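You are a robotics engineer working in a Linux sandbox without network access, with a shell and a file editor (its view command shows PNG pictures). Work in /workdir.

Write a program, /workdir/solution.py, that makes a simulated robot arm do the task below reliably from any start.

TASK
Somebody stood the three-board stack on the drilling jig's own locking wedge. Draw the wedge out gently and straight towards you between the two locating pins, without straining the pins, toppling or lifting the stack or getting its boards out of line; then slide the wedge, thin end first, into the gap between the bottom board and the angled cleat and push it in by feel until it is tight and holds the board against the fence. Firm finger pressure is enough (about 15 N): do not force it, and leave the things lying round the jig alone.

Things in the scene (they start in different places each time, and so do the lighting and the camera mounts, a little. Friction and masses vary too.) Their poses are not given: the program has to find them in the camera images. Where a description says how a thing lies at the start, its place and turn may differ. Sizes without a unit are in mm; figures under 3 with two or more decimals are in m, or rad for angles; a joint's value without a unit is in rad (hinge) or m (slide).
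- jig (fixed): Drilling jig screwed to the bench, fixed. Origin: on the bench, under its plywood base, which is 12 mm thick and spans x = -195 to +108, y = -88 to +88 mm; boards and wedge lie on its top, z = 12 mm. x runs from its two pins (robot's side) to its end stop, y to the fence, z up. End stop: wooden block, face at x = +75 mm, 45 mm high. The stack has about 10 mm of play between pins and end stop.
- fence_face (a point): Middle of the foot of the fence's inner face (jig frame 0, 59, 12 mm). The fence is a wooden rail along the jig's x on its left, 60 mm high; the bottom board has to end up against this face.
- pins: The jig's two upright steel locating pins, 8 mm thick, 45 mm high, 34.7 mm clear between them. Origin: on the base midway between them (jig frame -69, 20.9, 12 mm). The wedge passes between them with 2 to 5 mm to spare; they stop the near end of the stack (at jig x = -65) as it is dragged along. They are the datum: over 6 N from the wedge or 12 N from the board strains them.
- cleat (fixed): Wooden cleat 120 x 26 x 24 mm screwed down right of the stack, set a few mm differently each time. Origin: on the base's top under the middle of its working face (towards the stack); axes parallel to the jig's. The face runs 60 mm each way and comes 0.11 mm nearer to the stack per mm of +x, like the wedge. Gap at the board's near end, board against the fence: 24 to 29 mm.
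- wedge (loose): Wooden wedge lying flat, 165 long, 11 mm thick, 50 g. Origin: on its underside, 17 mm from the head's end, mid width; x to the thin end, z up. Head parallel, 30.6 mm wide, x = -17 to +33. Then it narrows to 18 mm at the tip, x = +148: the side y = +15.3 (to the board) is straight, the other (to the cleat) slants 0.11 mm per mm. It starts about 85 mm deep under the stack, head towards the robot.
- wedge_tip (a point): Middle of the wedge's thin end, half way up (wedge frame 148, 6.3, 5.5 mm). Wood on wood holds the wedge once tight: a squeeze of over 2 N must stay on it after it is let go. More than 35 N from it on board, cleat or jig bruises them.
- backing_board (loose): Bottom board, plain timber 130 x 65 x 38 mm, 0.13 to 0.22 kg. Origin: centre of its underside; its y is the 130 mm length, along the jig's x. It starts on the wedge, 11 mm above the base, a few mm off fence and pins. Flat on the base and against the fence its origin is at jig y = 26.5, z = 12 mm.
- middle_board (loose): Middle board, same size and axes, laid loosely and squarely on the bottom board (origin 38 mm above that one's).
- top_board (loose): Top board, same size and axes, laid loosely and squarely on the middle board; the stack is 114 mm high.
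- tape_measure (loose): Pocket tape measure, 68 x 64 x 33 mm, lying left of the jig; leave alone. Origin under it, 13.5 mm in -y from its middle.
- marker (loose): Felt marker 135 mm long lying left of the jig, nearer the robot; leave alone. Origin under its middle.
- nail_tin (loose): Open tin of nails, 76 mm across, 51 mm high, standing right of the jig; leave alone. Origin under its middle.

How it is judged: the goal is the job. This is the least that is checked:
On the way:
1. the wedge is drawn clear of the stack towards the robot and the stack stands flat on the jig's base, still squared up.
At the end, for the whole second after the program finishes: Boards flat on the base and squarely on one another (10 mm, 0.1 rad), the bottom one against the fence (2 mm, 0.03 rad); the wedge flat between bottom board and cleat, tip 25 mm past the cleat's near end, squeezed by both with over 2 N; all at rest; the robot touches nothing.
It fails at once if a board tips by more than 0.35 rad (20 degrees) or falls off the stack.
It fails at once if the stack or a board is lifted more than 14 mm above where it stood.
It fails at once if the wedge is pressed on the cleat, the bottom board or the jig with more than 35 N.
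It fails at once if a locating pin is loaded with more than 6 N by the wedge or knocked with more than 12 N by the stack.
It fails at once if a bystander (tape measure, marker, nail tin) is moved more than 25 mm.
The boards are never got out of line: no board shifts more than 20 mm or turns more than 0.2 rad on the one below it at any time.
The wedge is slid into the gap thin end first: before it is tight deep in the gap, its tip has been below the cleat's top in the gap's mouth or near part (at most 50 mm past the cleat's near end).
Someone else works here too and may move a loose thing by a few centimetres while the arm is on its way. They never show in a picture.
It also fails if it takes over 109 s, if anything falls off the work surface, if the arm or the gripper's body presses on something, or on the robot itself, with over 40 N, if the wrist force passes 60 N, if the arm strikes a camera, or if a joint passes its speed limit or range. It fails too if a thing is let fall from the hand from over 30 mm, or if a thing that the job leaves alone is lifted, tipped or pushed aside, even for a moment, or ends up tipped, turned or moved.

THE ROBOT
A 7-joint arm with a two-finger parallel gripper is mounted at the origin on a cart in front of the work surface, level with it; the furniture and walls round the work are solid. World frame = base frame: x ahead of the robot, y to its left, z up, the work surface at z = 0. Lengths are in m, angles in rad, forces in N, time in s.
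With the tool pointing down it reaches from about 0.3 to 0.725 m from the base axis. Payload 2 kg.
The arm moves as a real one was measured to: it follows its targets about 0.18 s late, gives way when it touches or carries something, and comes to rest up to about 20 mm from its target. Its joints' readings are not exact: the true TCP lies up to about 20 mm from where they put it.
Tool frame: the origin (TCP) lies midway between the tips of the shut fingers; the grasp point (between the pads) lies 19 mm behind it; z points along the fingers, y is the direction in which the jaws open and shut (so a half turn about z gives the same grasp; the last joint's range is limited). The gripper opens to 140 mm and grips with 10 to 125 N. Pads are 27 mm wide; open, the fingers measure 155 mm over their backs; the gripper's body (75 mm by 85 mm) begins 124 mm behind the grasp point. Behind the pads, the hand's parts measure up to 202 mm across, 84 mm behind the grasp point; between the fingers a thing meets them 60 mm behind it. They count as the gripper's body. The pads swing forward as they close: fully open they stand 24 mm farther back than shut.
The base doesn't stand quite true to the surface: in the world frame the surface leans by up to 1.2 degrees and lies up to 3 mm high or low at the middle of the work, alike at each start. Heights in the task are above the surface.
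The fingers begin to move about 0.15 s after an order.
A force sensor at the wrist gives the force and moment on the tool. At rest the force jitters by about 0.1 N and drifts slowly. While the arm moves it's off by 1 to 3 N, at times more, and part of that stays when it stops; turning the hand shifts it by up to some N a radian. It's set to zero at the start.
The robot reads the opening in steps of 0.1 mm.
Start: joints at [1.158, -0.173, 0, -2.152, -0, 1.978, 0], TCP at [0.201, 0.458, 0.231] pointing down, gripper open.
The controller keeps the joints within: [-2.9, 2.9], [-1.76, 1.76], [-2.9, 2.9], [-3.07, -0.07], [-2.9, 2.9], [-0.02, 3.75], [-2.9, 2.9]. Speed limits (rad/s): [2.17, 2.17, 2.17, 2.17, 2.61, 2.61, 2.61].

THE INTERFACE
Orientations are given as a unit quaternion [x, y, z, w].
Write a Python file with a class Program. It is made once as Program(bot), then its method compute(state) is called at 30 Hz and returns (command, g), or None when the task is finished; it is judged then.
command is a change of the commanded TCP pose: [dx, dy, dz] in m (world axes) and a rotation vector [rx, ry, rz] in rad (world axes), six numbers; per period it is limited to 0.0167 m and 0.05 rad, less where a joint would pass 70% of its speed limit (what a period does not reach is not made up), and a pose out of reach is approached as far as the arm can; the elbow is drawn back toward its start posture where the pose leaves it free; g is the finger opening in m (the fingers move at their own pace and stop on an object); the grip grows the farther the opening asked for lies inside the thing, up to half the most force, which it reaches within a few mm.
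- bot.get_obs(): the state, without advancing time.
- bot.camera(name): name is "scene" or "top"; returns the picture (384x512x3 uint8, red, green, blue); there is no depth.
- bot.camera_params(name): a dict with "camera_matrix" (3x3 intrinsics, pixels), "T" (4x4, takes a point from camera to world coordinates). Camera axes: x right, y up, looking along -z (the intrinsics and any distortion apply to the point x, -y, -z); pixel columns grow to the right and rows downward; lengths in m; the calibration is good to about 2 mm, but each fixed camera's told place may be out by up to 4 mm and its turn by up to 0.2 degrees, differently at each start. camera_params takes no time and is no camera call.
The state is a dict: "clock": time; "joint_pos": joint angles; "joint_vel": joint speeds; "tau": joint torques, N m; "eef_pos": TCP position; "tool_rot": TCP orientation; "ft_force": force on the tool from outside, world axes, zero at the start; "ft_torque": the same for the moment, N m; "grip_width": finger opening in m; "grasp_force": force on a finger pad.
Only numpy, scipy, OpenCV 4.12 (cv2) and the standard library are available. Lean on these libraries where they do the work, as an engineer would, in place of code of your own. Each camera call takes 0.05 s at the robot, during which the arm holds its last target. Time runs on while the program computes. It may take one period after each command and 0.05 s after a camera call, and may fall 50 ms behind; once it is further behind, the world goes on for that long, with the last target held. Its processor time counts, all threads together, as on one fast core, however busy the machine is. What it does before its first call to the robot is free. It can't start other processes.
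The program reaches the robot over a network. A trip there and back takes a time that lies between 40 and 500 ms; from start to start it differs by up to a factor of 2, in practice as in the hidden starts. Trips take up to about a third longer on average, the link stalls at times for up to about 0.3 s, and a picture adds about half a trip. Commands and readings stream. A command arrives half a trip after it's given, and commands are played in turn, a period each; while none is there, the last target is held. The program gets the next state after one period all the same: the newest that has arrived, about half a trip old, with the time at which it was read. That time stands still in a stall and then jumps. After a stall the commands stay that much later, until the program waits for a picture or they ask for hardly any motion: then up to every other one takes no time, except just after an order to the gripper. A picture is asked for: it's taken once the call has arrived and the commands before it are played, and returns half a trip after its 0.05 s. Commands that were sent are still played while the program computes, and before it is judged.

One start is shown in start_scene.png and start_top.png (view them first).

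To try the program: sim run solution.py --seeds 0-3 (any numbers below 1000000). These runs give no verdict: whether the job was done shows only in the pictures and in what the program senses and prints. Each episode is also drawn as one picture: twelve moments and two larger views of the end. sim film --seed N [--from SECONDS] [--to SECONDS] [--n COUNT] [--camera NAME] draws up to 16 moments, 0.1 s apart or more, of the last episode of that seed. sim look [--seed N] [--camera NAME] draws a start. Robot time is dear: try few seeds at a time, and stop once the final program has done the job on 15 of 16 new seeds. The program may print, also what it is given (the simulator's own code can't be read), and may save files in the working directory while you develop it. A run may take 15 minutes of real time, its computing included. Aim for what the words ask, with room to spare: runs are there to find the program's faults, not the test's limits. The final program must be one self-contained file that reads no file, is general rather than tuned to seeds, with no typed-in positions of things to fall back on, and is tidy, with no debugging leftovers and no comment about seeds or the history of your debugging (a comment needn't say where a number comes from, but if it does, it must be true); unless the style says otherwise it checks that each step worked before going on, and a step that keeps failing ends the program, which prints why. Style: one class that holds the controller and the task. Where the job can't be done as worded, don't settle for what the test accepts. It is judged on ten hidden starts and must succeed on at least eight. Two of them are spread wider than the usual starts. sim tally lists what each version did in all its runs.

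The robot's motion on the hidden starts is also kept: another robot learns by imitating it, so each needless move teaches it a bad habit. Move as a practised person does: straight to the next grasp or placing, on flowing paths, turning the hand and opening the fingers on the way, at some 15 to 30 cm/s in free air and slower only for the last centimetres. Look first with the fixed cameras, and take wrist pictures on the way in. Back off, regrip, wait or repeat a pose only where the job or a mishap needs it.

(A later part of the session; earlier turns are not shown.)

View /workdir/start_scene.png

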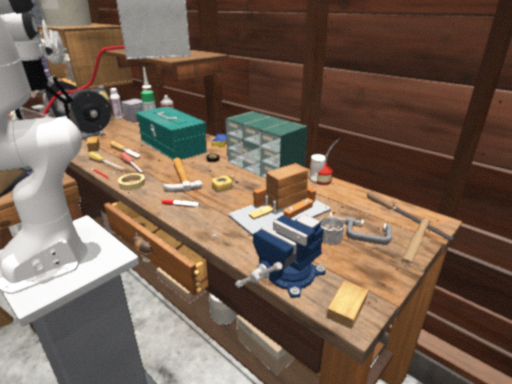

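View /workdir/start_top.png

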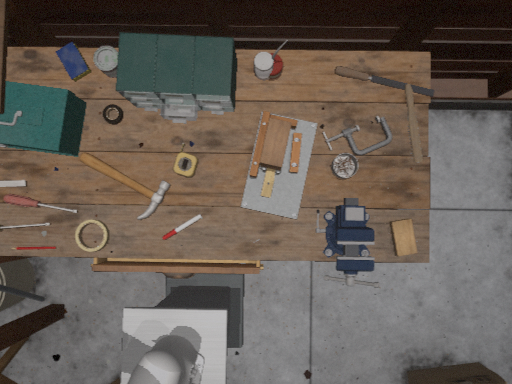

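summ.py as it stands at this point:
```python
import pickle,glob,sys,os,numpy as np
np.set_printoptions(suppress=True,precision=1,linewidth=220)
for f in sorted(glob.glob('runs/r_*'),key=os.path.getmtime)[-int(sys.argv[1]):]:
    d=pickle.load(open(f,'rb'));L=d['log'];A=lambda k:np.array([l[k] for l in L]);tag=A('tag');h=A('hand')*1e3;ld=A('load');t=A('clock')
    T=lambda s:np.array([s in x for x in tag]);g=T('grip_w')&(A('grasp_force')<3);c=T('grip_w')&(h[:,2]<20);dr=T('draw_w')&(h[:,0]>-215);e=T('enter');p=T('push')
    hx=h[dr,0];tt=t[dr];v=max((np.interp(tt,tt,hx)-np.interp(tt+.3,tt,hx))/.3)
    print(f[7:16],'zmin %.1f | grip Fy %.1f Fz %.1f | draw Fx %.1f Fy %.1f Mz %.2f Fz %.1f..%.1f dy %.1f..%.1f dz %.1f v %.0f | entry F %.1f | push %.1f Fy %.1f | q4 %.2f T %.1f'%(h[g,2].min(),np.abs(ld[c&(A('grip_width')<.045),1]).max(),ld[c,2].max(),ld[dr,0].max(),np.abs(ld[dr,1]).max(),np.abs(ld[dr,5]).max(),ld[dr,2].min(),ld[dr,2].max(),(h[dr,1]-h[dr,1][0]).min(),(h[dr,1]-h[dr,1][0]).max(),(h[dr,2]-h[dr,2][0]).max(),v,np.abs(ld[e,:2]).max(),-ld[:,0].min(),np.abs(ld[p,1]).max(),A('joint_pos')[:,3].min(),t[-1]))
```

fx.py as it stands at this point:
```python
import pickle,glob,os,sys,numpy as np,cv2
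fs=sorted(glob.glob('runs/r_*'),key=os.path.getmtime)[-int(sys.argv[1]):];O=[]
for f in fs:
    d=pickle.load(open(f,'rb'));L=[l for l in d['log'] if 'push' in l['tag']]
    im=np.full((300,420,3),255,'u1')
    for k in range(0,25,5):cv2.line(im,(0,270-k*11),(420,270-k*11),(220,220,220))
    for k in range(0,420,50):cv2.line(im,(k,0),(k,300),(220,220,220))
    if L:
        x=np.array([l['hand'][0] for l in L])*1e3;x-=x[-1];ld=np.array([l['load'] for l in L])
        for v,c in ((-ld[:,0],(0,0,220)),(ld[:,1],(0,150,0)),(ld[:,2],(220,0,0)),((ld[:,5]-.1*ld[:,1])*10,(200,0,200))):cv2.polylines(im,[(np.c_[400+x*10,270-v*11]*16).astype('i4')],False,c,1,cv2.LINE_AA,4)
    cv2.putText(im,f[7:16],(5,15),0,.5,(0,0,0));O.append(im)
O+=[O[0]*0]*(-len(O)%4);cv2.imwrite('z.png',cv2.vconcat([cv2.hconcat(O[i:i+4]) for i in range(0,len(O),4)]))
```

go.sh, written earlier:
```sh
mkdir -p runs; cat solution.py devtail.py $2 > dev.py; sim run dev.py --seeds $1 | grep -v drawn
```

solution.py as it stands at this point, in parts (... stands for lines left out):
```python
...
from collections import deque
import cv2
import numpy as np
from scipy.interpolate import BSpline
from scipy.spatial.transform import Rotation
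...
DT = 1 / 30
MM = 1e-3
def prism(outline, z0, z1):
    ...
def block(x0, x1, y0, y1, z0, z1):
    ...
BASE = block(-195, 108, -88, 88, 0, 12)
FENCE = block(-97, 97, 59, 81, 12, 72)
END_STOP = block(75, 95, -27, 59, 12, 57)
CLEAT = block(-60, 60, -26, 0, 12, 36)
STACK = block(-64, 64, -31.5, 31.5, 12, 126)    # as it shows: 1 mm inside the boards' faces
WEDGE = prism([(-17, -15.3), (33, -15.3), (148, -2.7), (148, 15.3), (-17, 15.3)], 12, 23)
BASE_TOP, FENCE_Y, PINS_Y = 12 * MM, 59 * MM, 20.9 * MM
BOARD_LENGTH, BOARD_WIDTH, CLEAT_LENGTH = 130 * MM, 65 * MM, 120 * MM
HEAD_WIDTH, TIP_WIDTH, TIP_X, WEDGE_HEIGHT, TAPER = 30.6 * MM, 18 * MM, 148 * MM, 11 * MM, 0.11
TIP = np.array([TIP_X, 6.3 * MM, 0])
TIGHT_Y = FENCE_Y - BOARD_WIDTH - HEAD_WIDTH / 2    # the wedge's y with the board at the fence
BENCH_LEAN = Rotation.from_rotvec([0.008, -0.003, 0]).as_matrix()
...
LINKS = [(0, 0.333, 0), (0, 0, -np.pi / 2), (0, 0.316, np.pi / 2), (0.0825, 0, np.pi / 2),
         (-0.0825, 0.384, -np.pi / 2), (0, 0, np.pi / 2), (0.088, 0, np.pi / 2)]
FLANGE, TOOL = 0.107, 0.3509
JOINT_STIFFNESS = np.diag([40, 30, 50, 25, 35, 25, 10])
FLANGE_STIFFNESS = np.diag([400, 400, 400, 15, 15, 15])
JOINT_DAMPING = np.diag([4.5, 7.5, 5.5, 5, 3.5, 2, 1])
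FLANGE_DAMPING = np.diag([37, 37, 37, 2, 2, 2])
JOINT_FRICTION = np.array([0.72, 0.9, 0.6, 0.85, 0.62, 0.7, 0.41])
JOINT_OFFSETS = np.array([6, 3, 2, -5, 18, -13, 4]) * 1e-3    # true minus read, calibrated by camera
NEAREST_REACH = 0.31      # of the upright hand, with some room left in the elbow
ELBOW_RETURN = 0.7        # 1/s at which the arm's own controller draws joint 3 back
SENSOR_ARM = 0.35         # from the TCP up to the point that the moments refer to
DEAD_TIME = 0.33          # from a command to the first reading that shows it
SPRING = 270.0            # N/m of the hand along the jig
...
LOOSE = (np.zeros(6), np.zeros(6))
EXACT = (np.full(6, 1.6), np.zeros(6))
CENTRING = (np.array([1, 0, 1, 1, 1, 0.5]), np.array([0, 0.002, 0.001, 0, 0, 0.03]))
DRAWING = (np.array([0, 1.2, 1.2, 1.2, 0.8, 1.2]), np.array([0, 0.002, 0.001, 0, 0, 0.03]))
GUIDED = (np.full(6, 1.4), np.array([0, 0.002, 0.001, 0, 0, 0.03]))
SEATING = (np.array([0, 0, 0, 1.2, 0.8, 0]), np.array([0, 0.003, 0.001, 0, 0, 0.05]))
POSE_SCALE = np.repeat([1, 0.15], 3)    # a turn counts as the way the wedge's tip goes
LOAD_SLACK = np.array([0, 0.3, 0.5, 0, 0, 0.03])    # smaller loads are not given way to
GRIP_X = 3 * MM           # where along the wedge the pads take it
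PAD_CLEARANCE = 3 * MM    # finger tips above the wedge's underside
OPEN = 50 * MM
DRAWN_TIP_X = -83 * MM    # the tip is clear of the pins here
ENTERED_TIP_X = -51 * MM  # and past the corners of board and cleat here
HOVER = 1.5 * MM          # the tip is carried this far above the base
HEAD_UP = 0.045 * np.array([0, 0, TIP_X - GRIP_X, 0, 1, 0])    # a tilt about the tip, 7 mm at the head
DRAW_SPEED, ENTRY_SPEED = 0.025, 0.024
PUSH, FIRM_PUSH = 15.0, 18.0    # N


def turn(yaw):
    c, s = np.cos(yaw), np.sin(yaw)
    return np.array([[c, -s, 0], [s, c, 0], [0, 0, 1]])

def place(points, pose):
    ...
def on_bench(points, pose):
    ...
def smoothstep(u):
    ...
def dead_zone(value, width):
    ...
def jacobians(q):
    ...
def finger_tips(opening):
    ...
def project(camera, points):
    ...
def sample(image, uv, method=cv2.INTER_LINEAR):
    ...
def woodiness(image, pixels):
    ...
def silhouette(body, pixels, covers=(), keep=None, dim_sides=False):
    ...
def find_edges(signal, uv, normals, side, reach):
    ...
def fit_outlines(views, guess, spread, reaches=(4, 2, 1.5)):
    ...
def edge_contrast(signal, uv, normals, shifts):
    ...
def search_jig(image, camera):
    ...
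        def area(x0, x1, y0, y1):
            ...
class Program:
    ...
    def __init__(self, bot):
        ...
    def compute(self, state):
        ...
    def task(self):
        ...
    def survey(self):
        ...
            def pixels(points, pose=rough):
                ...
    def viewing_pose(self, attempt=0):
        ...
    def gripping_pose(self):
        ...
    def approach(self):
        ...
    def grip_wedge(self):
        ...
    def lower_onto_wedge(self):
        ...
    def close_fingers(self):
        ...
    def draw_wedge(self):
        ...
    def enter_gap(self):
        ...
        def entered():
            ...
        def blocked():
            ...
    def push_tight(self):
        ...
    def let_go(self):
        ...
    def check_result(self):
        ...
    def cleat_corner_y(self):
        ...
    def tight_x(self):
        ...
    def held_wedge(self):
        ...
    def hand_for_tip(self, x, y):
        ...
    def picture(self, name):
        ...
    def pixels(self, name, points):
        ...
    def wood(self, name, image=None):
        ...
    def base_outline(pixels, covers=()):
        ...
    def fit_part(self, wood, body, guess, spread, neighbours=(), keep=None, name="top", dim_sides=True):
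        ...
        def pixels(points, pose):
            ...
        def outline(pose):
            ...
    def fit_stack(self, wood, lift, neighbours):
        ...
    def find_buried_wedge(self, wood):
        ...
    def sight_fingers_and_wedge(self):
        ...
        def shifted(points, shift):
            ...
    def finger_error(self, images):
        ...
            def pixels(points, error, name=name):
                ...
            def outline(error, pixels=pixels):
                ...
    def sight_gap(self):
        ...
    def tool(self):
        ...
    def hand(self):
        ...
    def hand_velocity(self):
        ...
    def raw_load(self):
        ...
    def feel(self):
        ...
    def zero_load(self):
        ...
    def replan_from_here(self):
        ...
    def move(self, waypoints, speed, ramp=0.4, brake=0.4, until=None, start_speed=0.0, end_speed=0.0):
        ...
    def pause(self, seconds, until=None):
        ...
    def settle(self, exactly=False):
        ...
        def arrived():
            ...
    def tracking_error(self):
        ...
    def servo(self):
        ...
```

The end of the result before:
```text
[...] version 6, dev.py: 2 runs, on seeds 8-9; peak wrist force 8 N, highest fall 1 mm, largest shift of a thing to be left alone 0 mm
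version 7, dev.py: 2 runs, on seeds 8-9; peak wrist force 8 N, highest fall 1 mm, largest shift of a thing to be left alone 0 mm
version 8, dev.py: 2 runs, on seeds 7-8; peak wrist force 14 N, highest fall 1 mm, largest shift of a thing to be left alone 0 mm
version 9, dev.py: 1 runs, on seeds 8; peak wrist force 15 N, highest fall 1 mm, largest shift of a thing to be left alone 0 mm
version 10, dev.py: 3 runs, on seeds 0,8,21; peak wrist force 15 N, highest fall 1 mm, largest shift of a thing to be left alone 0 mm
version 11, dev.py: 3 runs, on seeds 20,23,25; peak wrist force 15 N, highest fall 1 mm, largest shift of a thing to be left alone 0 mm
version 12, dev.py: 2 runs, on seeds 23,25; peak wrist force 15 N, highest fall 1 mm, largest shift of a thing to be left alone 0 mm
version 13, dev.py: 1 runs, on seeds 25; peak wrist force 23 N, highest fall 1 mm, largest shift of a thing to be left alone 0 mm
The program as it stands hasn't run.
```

```bash
cd /workdir && sed -n 312,485p solution.py
```

View /workdir/z.png

```text
            self.jig, (on_base,) = fit_outlines(
                [(-wood, pixels, lambda pose: self.base_outline(lambda p: pixels(p, pose)))],
                rough, [0.01, 0.01, 0.05, 0.003])
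            self.cleat, on_cleat = self.fit_part(wood, CLEAT, [0, -0.025, np.arctan(TAPER)],
                                                 [0.005, 0.005, 0.001])
            if on_base > 120 and on_cleat > 40 and self.find_buried_wedge(wood):
                break
        else:
            raise RuntimeError("the jig, its cleat and the wedge were not found in the top picture")
        self.axes, self.origin = BENCH_LEAN @ turn(self.jig[2]), self.jig[[0, 1, 3]]
        self.plan = self.hand()

    def viewing_pose(self, attempt=0):
        """Just short of the wedge's head, leaning back so that the top camera sees the fingers."""
        spot = place(np.array([-25 * MM, 0, BASE_TOP + 38 * MM]), self.wedge)
        world = on_bench(spot, self.jig)
        outward = np.r_[world[:2], 0] / np.linalg.norm(world[:2])
        ray = world - self.cameras["top"]["T"][:3, 3]
        lean = np.radians(16 + 2 * attempt) + np.arctan2(ray @ outward, -ray[2])
        return np.r_[spot, lean * np.cross(outward, [0, 0, 1]) @ self.axes + [0, 0, self.wedge[2]]]

    def gripping_pose(self):
        """Upright on the wedge's head, short of the fence. Where the draw ends close to the
        robot, the hand leans away from it to keep the elbow off its stop."""
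        along = np.clip(FENCE[0, 0] - 20 * MM - self.wedge[0], -10 * MM, GRIP_X)
        spot = place(np.array([along, 0, BASE_TOP + PAD_CLEARANCE]), self.wedge)
        drawn = on_bench(np.array([DRAWN_TIP_X - TIP_X, TIGHT_Y, 0]), self.jig)
        lean = max(0, NEAREST_REACH - np.linalg.norm(drawn[:2])) / TOOL
        return np.r_[spot, 0, lean, self.wedge[2]]

    def approach(self):
        goal = self.viewing_pose()
        over = goal + [-0.02, 0.06, 0.12, 0, 0, 0]
        midway = (self.plan + over) / 2 + [0.03, 0, 0, 0, 0, 0]
        self.opening = OPEN
        yield from self.move([midway, over, goal], 0.28, ramp=0.6, brake=0.9)
        yield from self.settle()

    def grip_wedge(self):
        for attempt in range(3):
            if attempt:
                self.opening, self.mode = OPEN, EXACT
                yield from self.pause(0.5)
                view = self.viewing_pose(attempt)
                yield from self.move([np.r_[self.plan[:2], view[2], self.plan[3:]], view], 0.08)
                yield from self.settle()
            if not self.sight_fingers_and_wedge():
                problem = "the fingers and the wedge were not both seen"
            elif not (yield from self.lower_onto_wedge()):
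                problem = "the fingers landed on something"
            elif not (yield from self.close_fingers()):
                problem = "the fingers did not close on the wedge's head"
            else:
                self.replan_from_here()
                self.gripped, self.held = self.plan.copy(), np.array([self.wedge[0] - self.plan[0], 0, 0])
                return
        raise RuntimeError(problem)

    def lower_onto_wedge(self):
        """Bring the open fingers down either side of the head; False if something is in the way."""
        goal = self.gripping_pose()
        self.mode = EXACT
        self.zero_load()
        above = [goal + [-0.01, 0, 0.025, 0, 0, 0], goal + [0, 0, 0.012, 0, 0, 0]]
        yield from self.move([*above, goal], 0.07, brake=1.1, until=lambda: self.load[2] > 4)
        yield from self.settle(exactly=True)
        if self.load[2] > 3:
            if self.hand()[2] > goal[2] + 4 * MM:
                return False
            goal[2] = self.hand()[2] + PAD_CLEARANCE + 1 * MM
        if np.abs(self.plan - goal).max() > 0.5 * MM:
            yield from self.move([goal], 0.03)
            yield from self.settle(exactly=True)
        return True

    def close_fingers(self):
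        """Close slowly over the last millimetres while the hand centres itself on the wedge."""
        self.zero_load()
        self.mode = CENTRING
        for opening in np.r_[np.linspace(OPEN, 0.038, 6), np.linspace(0.038, 0.025, 27)]:
            self.opening = opening
            yield
        yield from self.pause(1.0, until=lambda: self.state["grasp_force"] > 30)
        return self.state["grasp_force"] > 15 and -6 * MM < self.state["grip_width"] - HEAD_WIDTH < 2 * MM

    def draw_wedge(self):
        """Straight out between the pins at a steady pace, then across to the mouth of the gap.

        The head is raised a little before it overhangs the base, to pass over what lies there.
        """
        self.mode = DRAWING
        drawn = DRAWN_TIP_X - TIP_X - self.held[0]
        speed, raised = 0.0, 0.0
        for _ in range(round(12 / DT)):
            if self.hand()[0] < drawn + 15 * MM and self.plan[0] < drawn + 3 * MM:
                break
            if self.load[0] > 22 or abs(self.load[1]) > 5:
                raise RuntimeError("the wedge snags on its way out")
            wanted = np.clip(DRAW_SPEED + 0.5 * (DRAW_SPEED + self.hand_velocity()[0]), 0, 0.04)
            wanted = min(wanted, max(0, 5 * (self.plan[0] - drawn + self.load[0] / SPRING)))
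            speed += np.clip(wanted - speed, -0.005, 0.0015)
            raised += DT / 1.2 * (self.hand()[0] < self.gripped[0] - 5 * MM)
            self.plan = np.r_[self.plan[0] - speed * DT, (self.gripped + HEAD_UP * smoothstep(raised))[1:]]
            yield
        else:
            raise RuntimeError("the wedge does not come out")
        self.mode = GUIDED
        mouth = self.hand_for_tip(DRAWN_TIP_X, self.cleat_corner_y() + TIP_WIDTH / 2 + 2.5 * MM)
        mouth[2] += HOVER
        corner = np.r_[mouth[0] - 2 * MM, self.plan[1] - 5 * MM, mouth[2:]]
        yield from self.move([corner, mouth], 0.08, start_speed=speed, brake=0.6)
        yield from self.settle()

    def enter_gap(self):
        """Slide the tip in between the board's corner and the cleat's."""
        def entered():
            return place(TIP, self.held_wedge())[0] > ENTERED_TIP_X

        def blocked():
            return self.load[0] < -2.5 and self.load[4] > 0.5

        aside = 0.0
        for attempt in range(5):
            self.sight_gap()
            self.zero_load()
            board_y = place(np.array([-BOARD_LENGTH / 2, -BOARD_WIDTH / 2, 0]), self.stack)[1]
            if not attempt:
                # An upper board may overhang and hide the bottom one, which is close to the fence.
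                board_y = np.clip(board_y, FENCE_Y - BOARD_WIDTH - 3.5 * MM, FENCE_Y - BOARD_WIDTH)
            tip_y = (board_y + self.cleat_corner_y()) / 2 + aside
            lined_up = self.hand_for_tip(DRAWN_TIP_X + 3 * MM, tip_y)
            inside = self.hand_for_tip(ENTERED_TIP_X + 35 * MM, tip_y + 1 * MM)
            yield from self.move([lined_up, lined_up, inside], ENTRY_SPEED, end_speed=ENTRY_SPEED,
                                 until=lambda: entered() or blocked())
            if entered():
                return
            if blocked():
                # The moment tells which corner of the tip has caught.
                caught_y = ((TIP_X + self.held[0]) * self.load[1] - self.load[5]) / self.load[0]
                aside += 1.5 * MM * np.sign(TIP[1] - caught_y)
            yield from self.move([self.hand_for_tip(DRAWN_TIP_X, tip_y)], 0.06)
            yield from self.settle()
        raise RuntimeError("the tip does not go into the gap")

    def push_tight(self):
        """Set the wedge down and let the cleat guide it until it stops under finger pressure."""
        self.mode, self.press, self.unloaded_trim = SEATING, 1.5, self.trim.copy()
        speed, push, track = ENTRY_SPEED, PUSH, deque(maxlen=10)
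        for tick in range(round(12 / DT)):
            force = -self.load[0]
            wanted = np.clip(0.0045 * (push + 0.5 - force), -0.01, 0.035)
            speed += np.clip(wanted - speed, -0.01, 0.001)
            self.plan[0] += speed * DT
            carried = (HEAD_UP + [0, 0, HOVER, 0, 0, 0]) * smoothstep(1 - tick * DT / 0.8)
            self.plan[2:5] = (self.gripped + carried)[2:5]
            if self.fresh:
                track.append(self.hand()[0])
            if force > push - 1 and np.ptp(track) < 0.3 * MM:
                if push > PUSH or self.held_wedge()[0] > self.tight_x() - 7 * MM:
                    print(f"The wedge has stopped under {force:.0f} N, "
                          f"{(self.held_wedge()[0] - self.tight_x()) / MM:+.0f} mm from the depth that fills the gap.")
                    return
                push = FIRM_PUSH    # it has stopped short: the board is not yet at the fence
            yield
        raise RuntimeError("the wedge does not come tight")

    def let_go(self):
        """Ease the push off, open, and lift away."""
        self.wedge = self.held_wedge()
        self.mode, self.press, self.strain = LOOSE, 0.0, 0.0
        self.friction_sign[:] = 0
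        self.replan_from_here()
        loaded = self.target - self.plan
        for share in smoothstep(np.linspace(0, 1, 15)):
```

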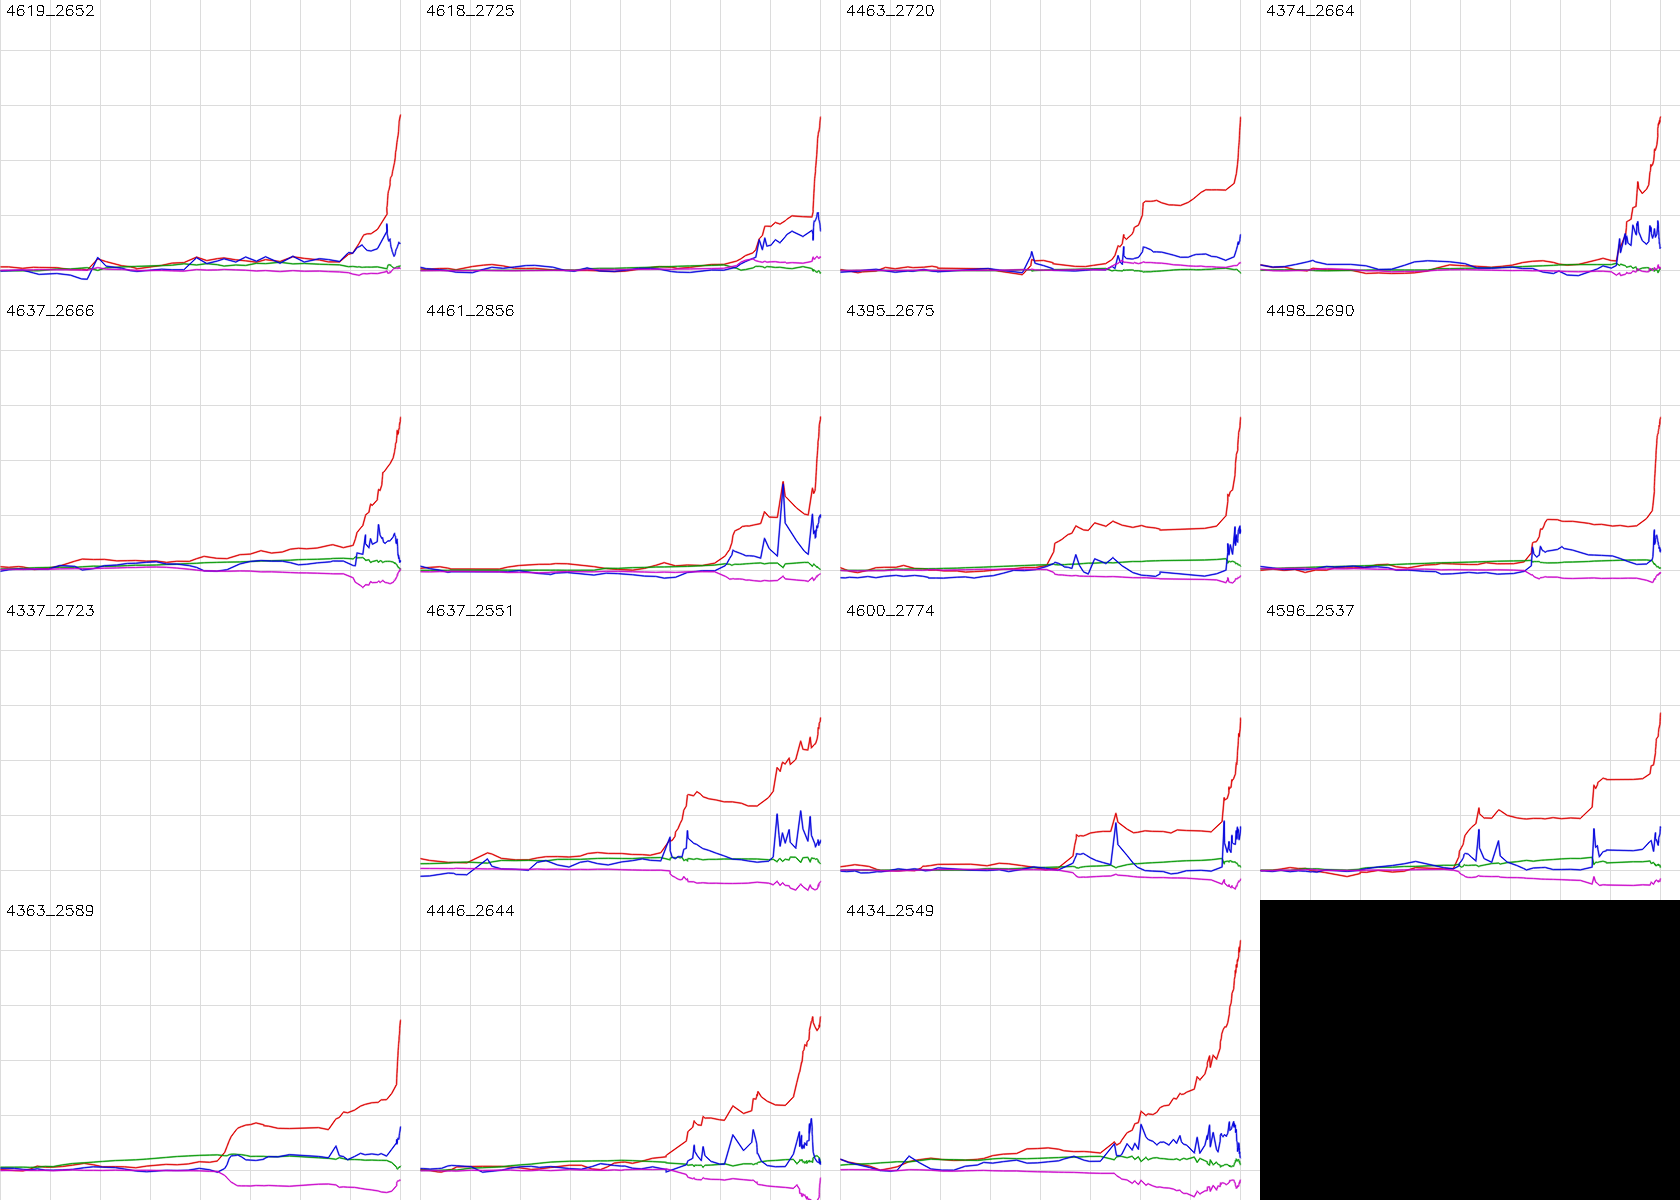

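```bash
cd /workdir && cp solution.py sol_prev.py && cat > e.py <<'EOF'
exec(open('edlib.py').read())
rep("PUSH, FIRM_PUSH = 15.0, 18.0    # N","PUSH, FIRM_PUSH = 15.0, 20.0    # N: the usual push, and the most where the wood runs stiffly\nSEATING_RISE = 7.5              # N of push beyond what still kept the wedge sliding")
method('push_tight','''
    def push_tight(self):
        """Set the wedge down and let the cleat guide it until it stops under finger pressure.

        Only the push beyond the sliding friction squeezes the wedge, so that is felt on the way in.
        """
        self.mode, self.press, self.unloaded_trim = SEATING, 1.0, self.trim.copy()
        speed, least, depths, forces = ENTRY_SPEED, PUSH, [self.hand()[0]], [0.0]
        for tick in range(round(12 / DT)):
            force = -self.load[0]
            if self.fresh:
                depths.append(max(depths[-1], self.hand()[0]))
                forces.append(force)
            sliding = np.interp(depths[-1] - 1.5 * MM, depths, forces)
            push = np.clip(sliding + SEATING_RISE, least, FIRM_PUSH)
            wanted = np.clip(0.0045 * (push + 0.5 - force), -0.01, 0.035)
            speed += np.clip(wanted - speed, -0.01, 0.001)
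            self.plan[0] += speed * DT
            carried = (HEAD_UP + [0, 0, HOVER, 0, 0, 0]) * smoothstep(1 - tick * DT / 0.8)
            self.plan[2:5] = (self.gripped + carried)[2:5]
            if force > push - 0.7 and np.ptp(depths[-10:]) < 0.3 * MM:
                short = self.tight_x() - self.held_wedge()[0]
                if short < 7 * MM or push == FIRM_PUSH:
                    print(f"The wedge slid under {sliding:.0f} N and has stopped under {force:.0f} N, "
                          f"{-short / MM:+.0f} mm from the depth that fills the gap.")
                    return
                least = FIRM_PUSH    # the board is not yet at the fence
            yield
        raise RuntimeError("the wedge does not come tight")
''')
open('solution.py','w').write(s)
EOF
python e.py && bash go.sh 25,7,23 pull.py && python summ.py 3 && python fx.py 3
```

```text
seed 25: ran (31.34 s, 0.07 s of it while the program computed)
  peaks (forces smoothed over 0.04 s; joint_speed as a share of its limit): {'wrist_N': 20.49, 'joint_speed': 0.35}
  printed:
    fingers True [-4.4 -2.4  0.1] 0 wedge [-130.5   19.8   11.6] stack [ 1.9 23.5  7.1 11. ]
    centred hand [ 2.8  0.2 15.6  2.5 -1.  -5. ]
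    held [-2.8  0.   0. ] -> [-2.3  0.5 10.6] stack [-0.9 23.9 -4.  -0. ] side [ 0.6 23.9 -4.   3.7] 31 n 0 0 clearance 6.5
    The wedge slid under 12 N and has stopped under 19 N, +4 mm from the depth that fills the gap.
    depth vs expected 4.5, y -21.1 yaw -3.7 load [-18.6   0.4   1.    1.6  66.   -0.3]
    seat - gripped (z mm, roll, pitch mrad) [ 0.6 -0.2  7.8]
    The wedge is tight and holds the board against the fence.
    pull-out force 8.9
    id 4434_2549 jig [ 553.6 -299.5 -440.9   -2.3] cleat [ -2.2 -26.2 109.7] stack [-1.1 23.8  4.4 -0. ] wedge [-127.3  -21.1    4.6]
seed 7: ran (30.72 s, 0.35 s of it while the program computed)
  peaks (forces smoothed over 0.04 s; joint_speed as a share of its limit): {'wrist_N': 14.95, 'joint_speed': 0.34}
  printed:
    fingers True [0.1 1.9 1.9] 0 wedge [-127.9   19.7    6.8] stack [ 4.5 21.8 -2.2 11. ]
    centred hand [ 2.6  0.3 15.3  2.6 -1.3 -3.5]
    held [-2.6  0.   0. ] -> [-2.5 -0.2 10.6] stack [ 0.8 22.4 -5.2 -0. ] side [ 0.5 22.4 -5.2  2.1] 34 n 0 0 clearance 3.3
    The wedge slid under 8 N and has stopped under 15 N, +2 mm from the depth that fills the gap.
    depth vs expected 2.3, y -21.9 yaw -0.5 load [-14.8   0.3   1.8   1.1  50.7  -0.2]
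    seat - gripped (z mm, roll, pitch mrad) [0.5 1.3 9.2]
    The wedge is tight and holds the board against the fence.
    pull-out force 7.0
    id 4637_2551 jig [ 571.4 -307.6 -511.4   -0.2] cleat [  1.5 -24.4 109.7] stack [ 1.2 23.3 -2.9 -0. ] wedge [-141.6  -21.6    2.3]
seed 23: ran (32.37 s, 0.11 s of it while the program computed)
  peaks (forces smoothed over 0.04 s; joint_speed as a share of its limit): {'wrist_N': 20.81, 'joint_speed': 0.31}
  printed:
    fingers True [-0.2 -0.9  4.7] 0 wedge [-125.3   20.2   -8.4] stack [ 1.  23.5 -1.5 11. ]
    centred hand [ 2.6  0.2 16.1  2.8 -1.6 -1.6]
    held [-2.6  0.   0. ] -> [-2.5  1.3  4.3] stack [-0.3 24.4  1.1 -0. ] side [ 2.7 24.4  1.1  1.8] 45 n 0 0 clearance 4.2
    The wedge slid under 13 N and has stopped under 19 N, +0 mm from the depth that fills the gap.
    depth vs expected 0.4, y -20.8 yaw -5.1 load [-19.3   0.5   1.5   1.9  66.4   0. ]
    seat - gripped (z mm, roll, pitch mrad) [ 0.6 -1.8  8.5]
    The wedge is tight and holds the board against the fence.
    pull-out force 10.2
    id 4446_2644 jig [ 635.7 -285.2 -540.     3.2] cleat [  0.  -23.8 109.4] stack [ 0.1 25.4  4.6 -0. ] wedge [-151.2  -20.8  -13.4]
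3 run
4637_2551 zmin 15.0 | grip Fy 0.7 Fz 6.2 | draw Fx 10.6 Fy 0.6 Mz 0.18 Fz -2.9..7.0 dy -0.3..1.9 dz 6.2 v 64 | entry F 0.4 | push 14.9 Fy 1.0 | q4 -2.78 T 29.1
4446_2644 zmin 15.8 | grip Fy 0.6 Fz 4.1 | draw Fx 9.5 Fy 0.7 Mz 0.13 Fz -1.8..4.5 dy -1.6..1.9 dz 6.9 v 68 | entry F 0.6 | push 20.9 Fy 1.3 | q4 -2.68 T 30.9
4434_2549 zmin 15.1 | grip Fy 0.2 Fz 5.8 | draw Fx 11.8 Fy 0.6 Mz 0.17 Fz -2.5..6.3 dy -0.2..2.2 dz 6.3 v 65 | entry F 0.8 | push 20.0 Fy 1.3 | q4 -2.82 T 29.9
```

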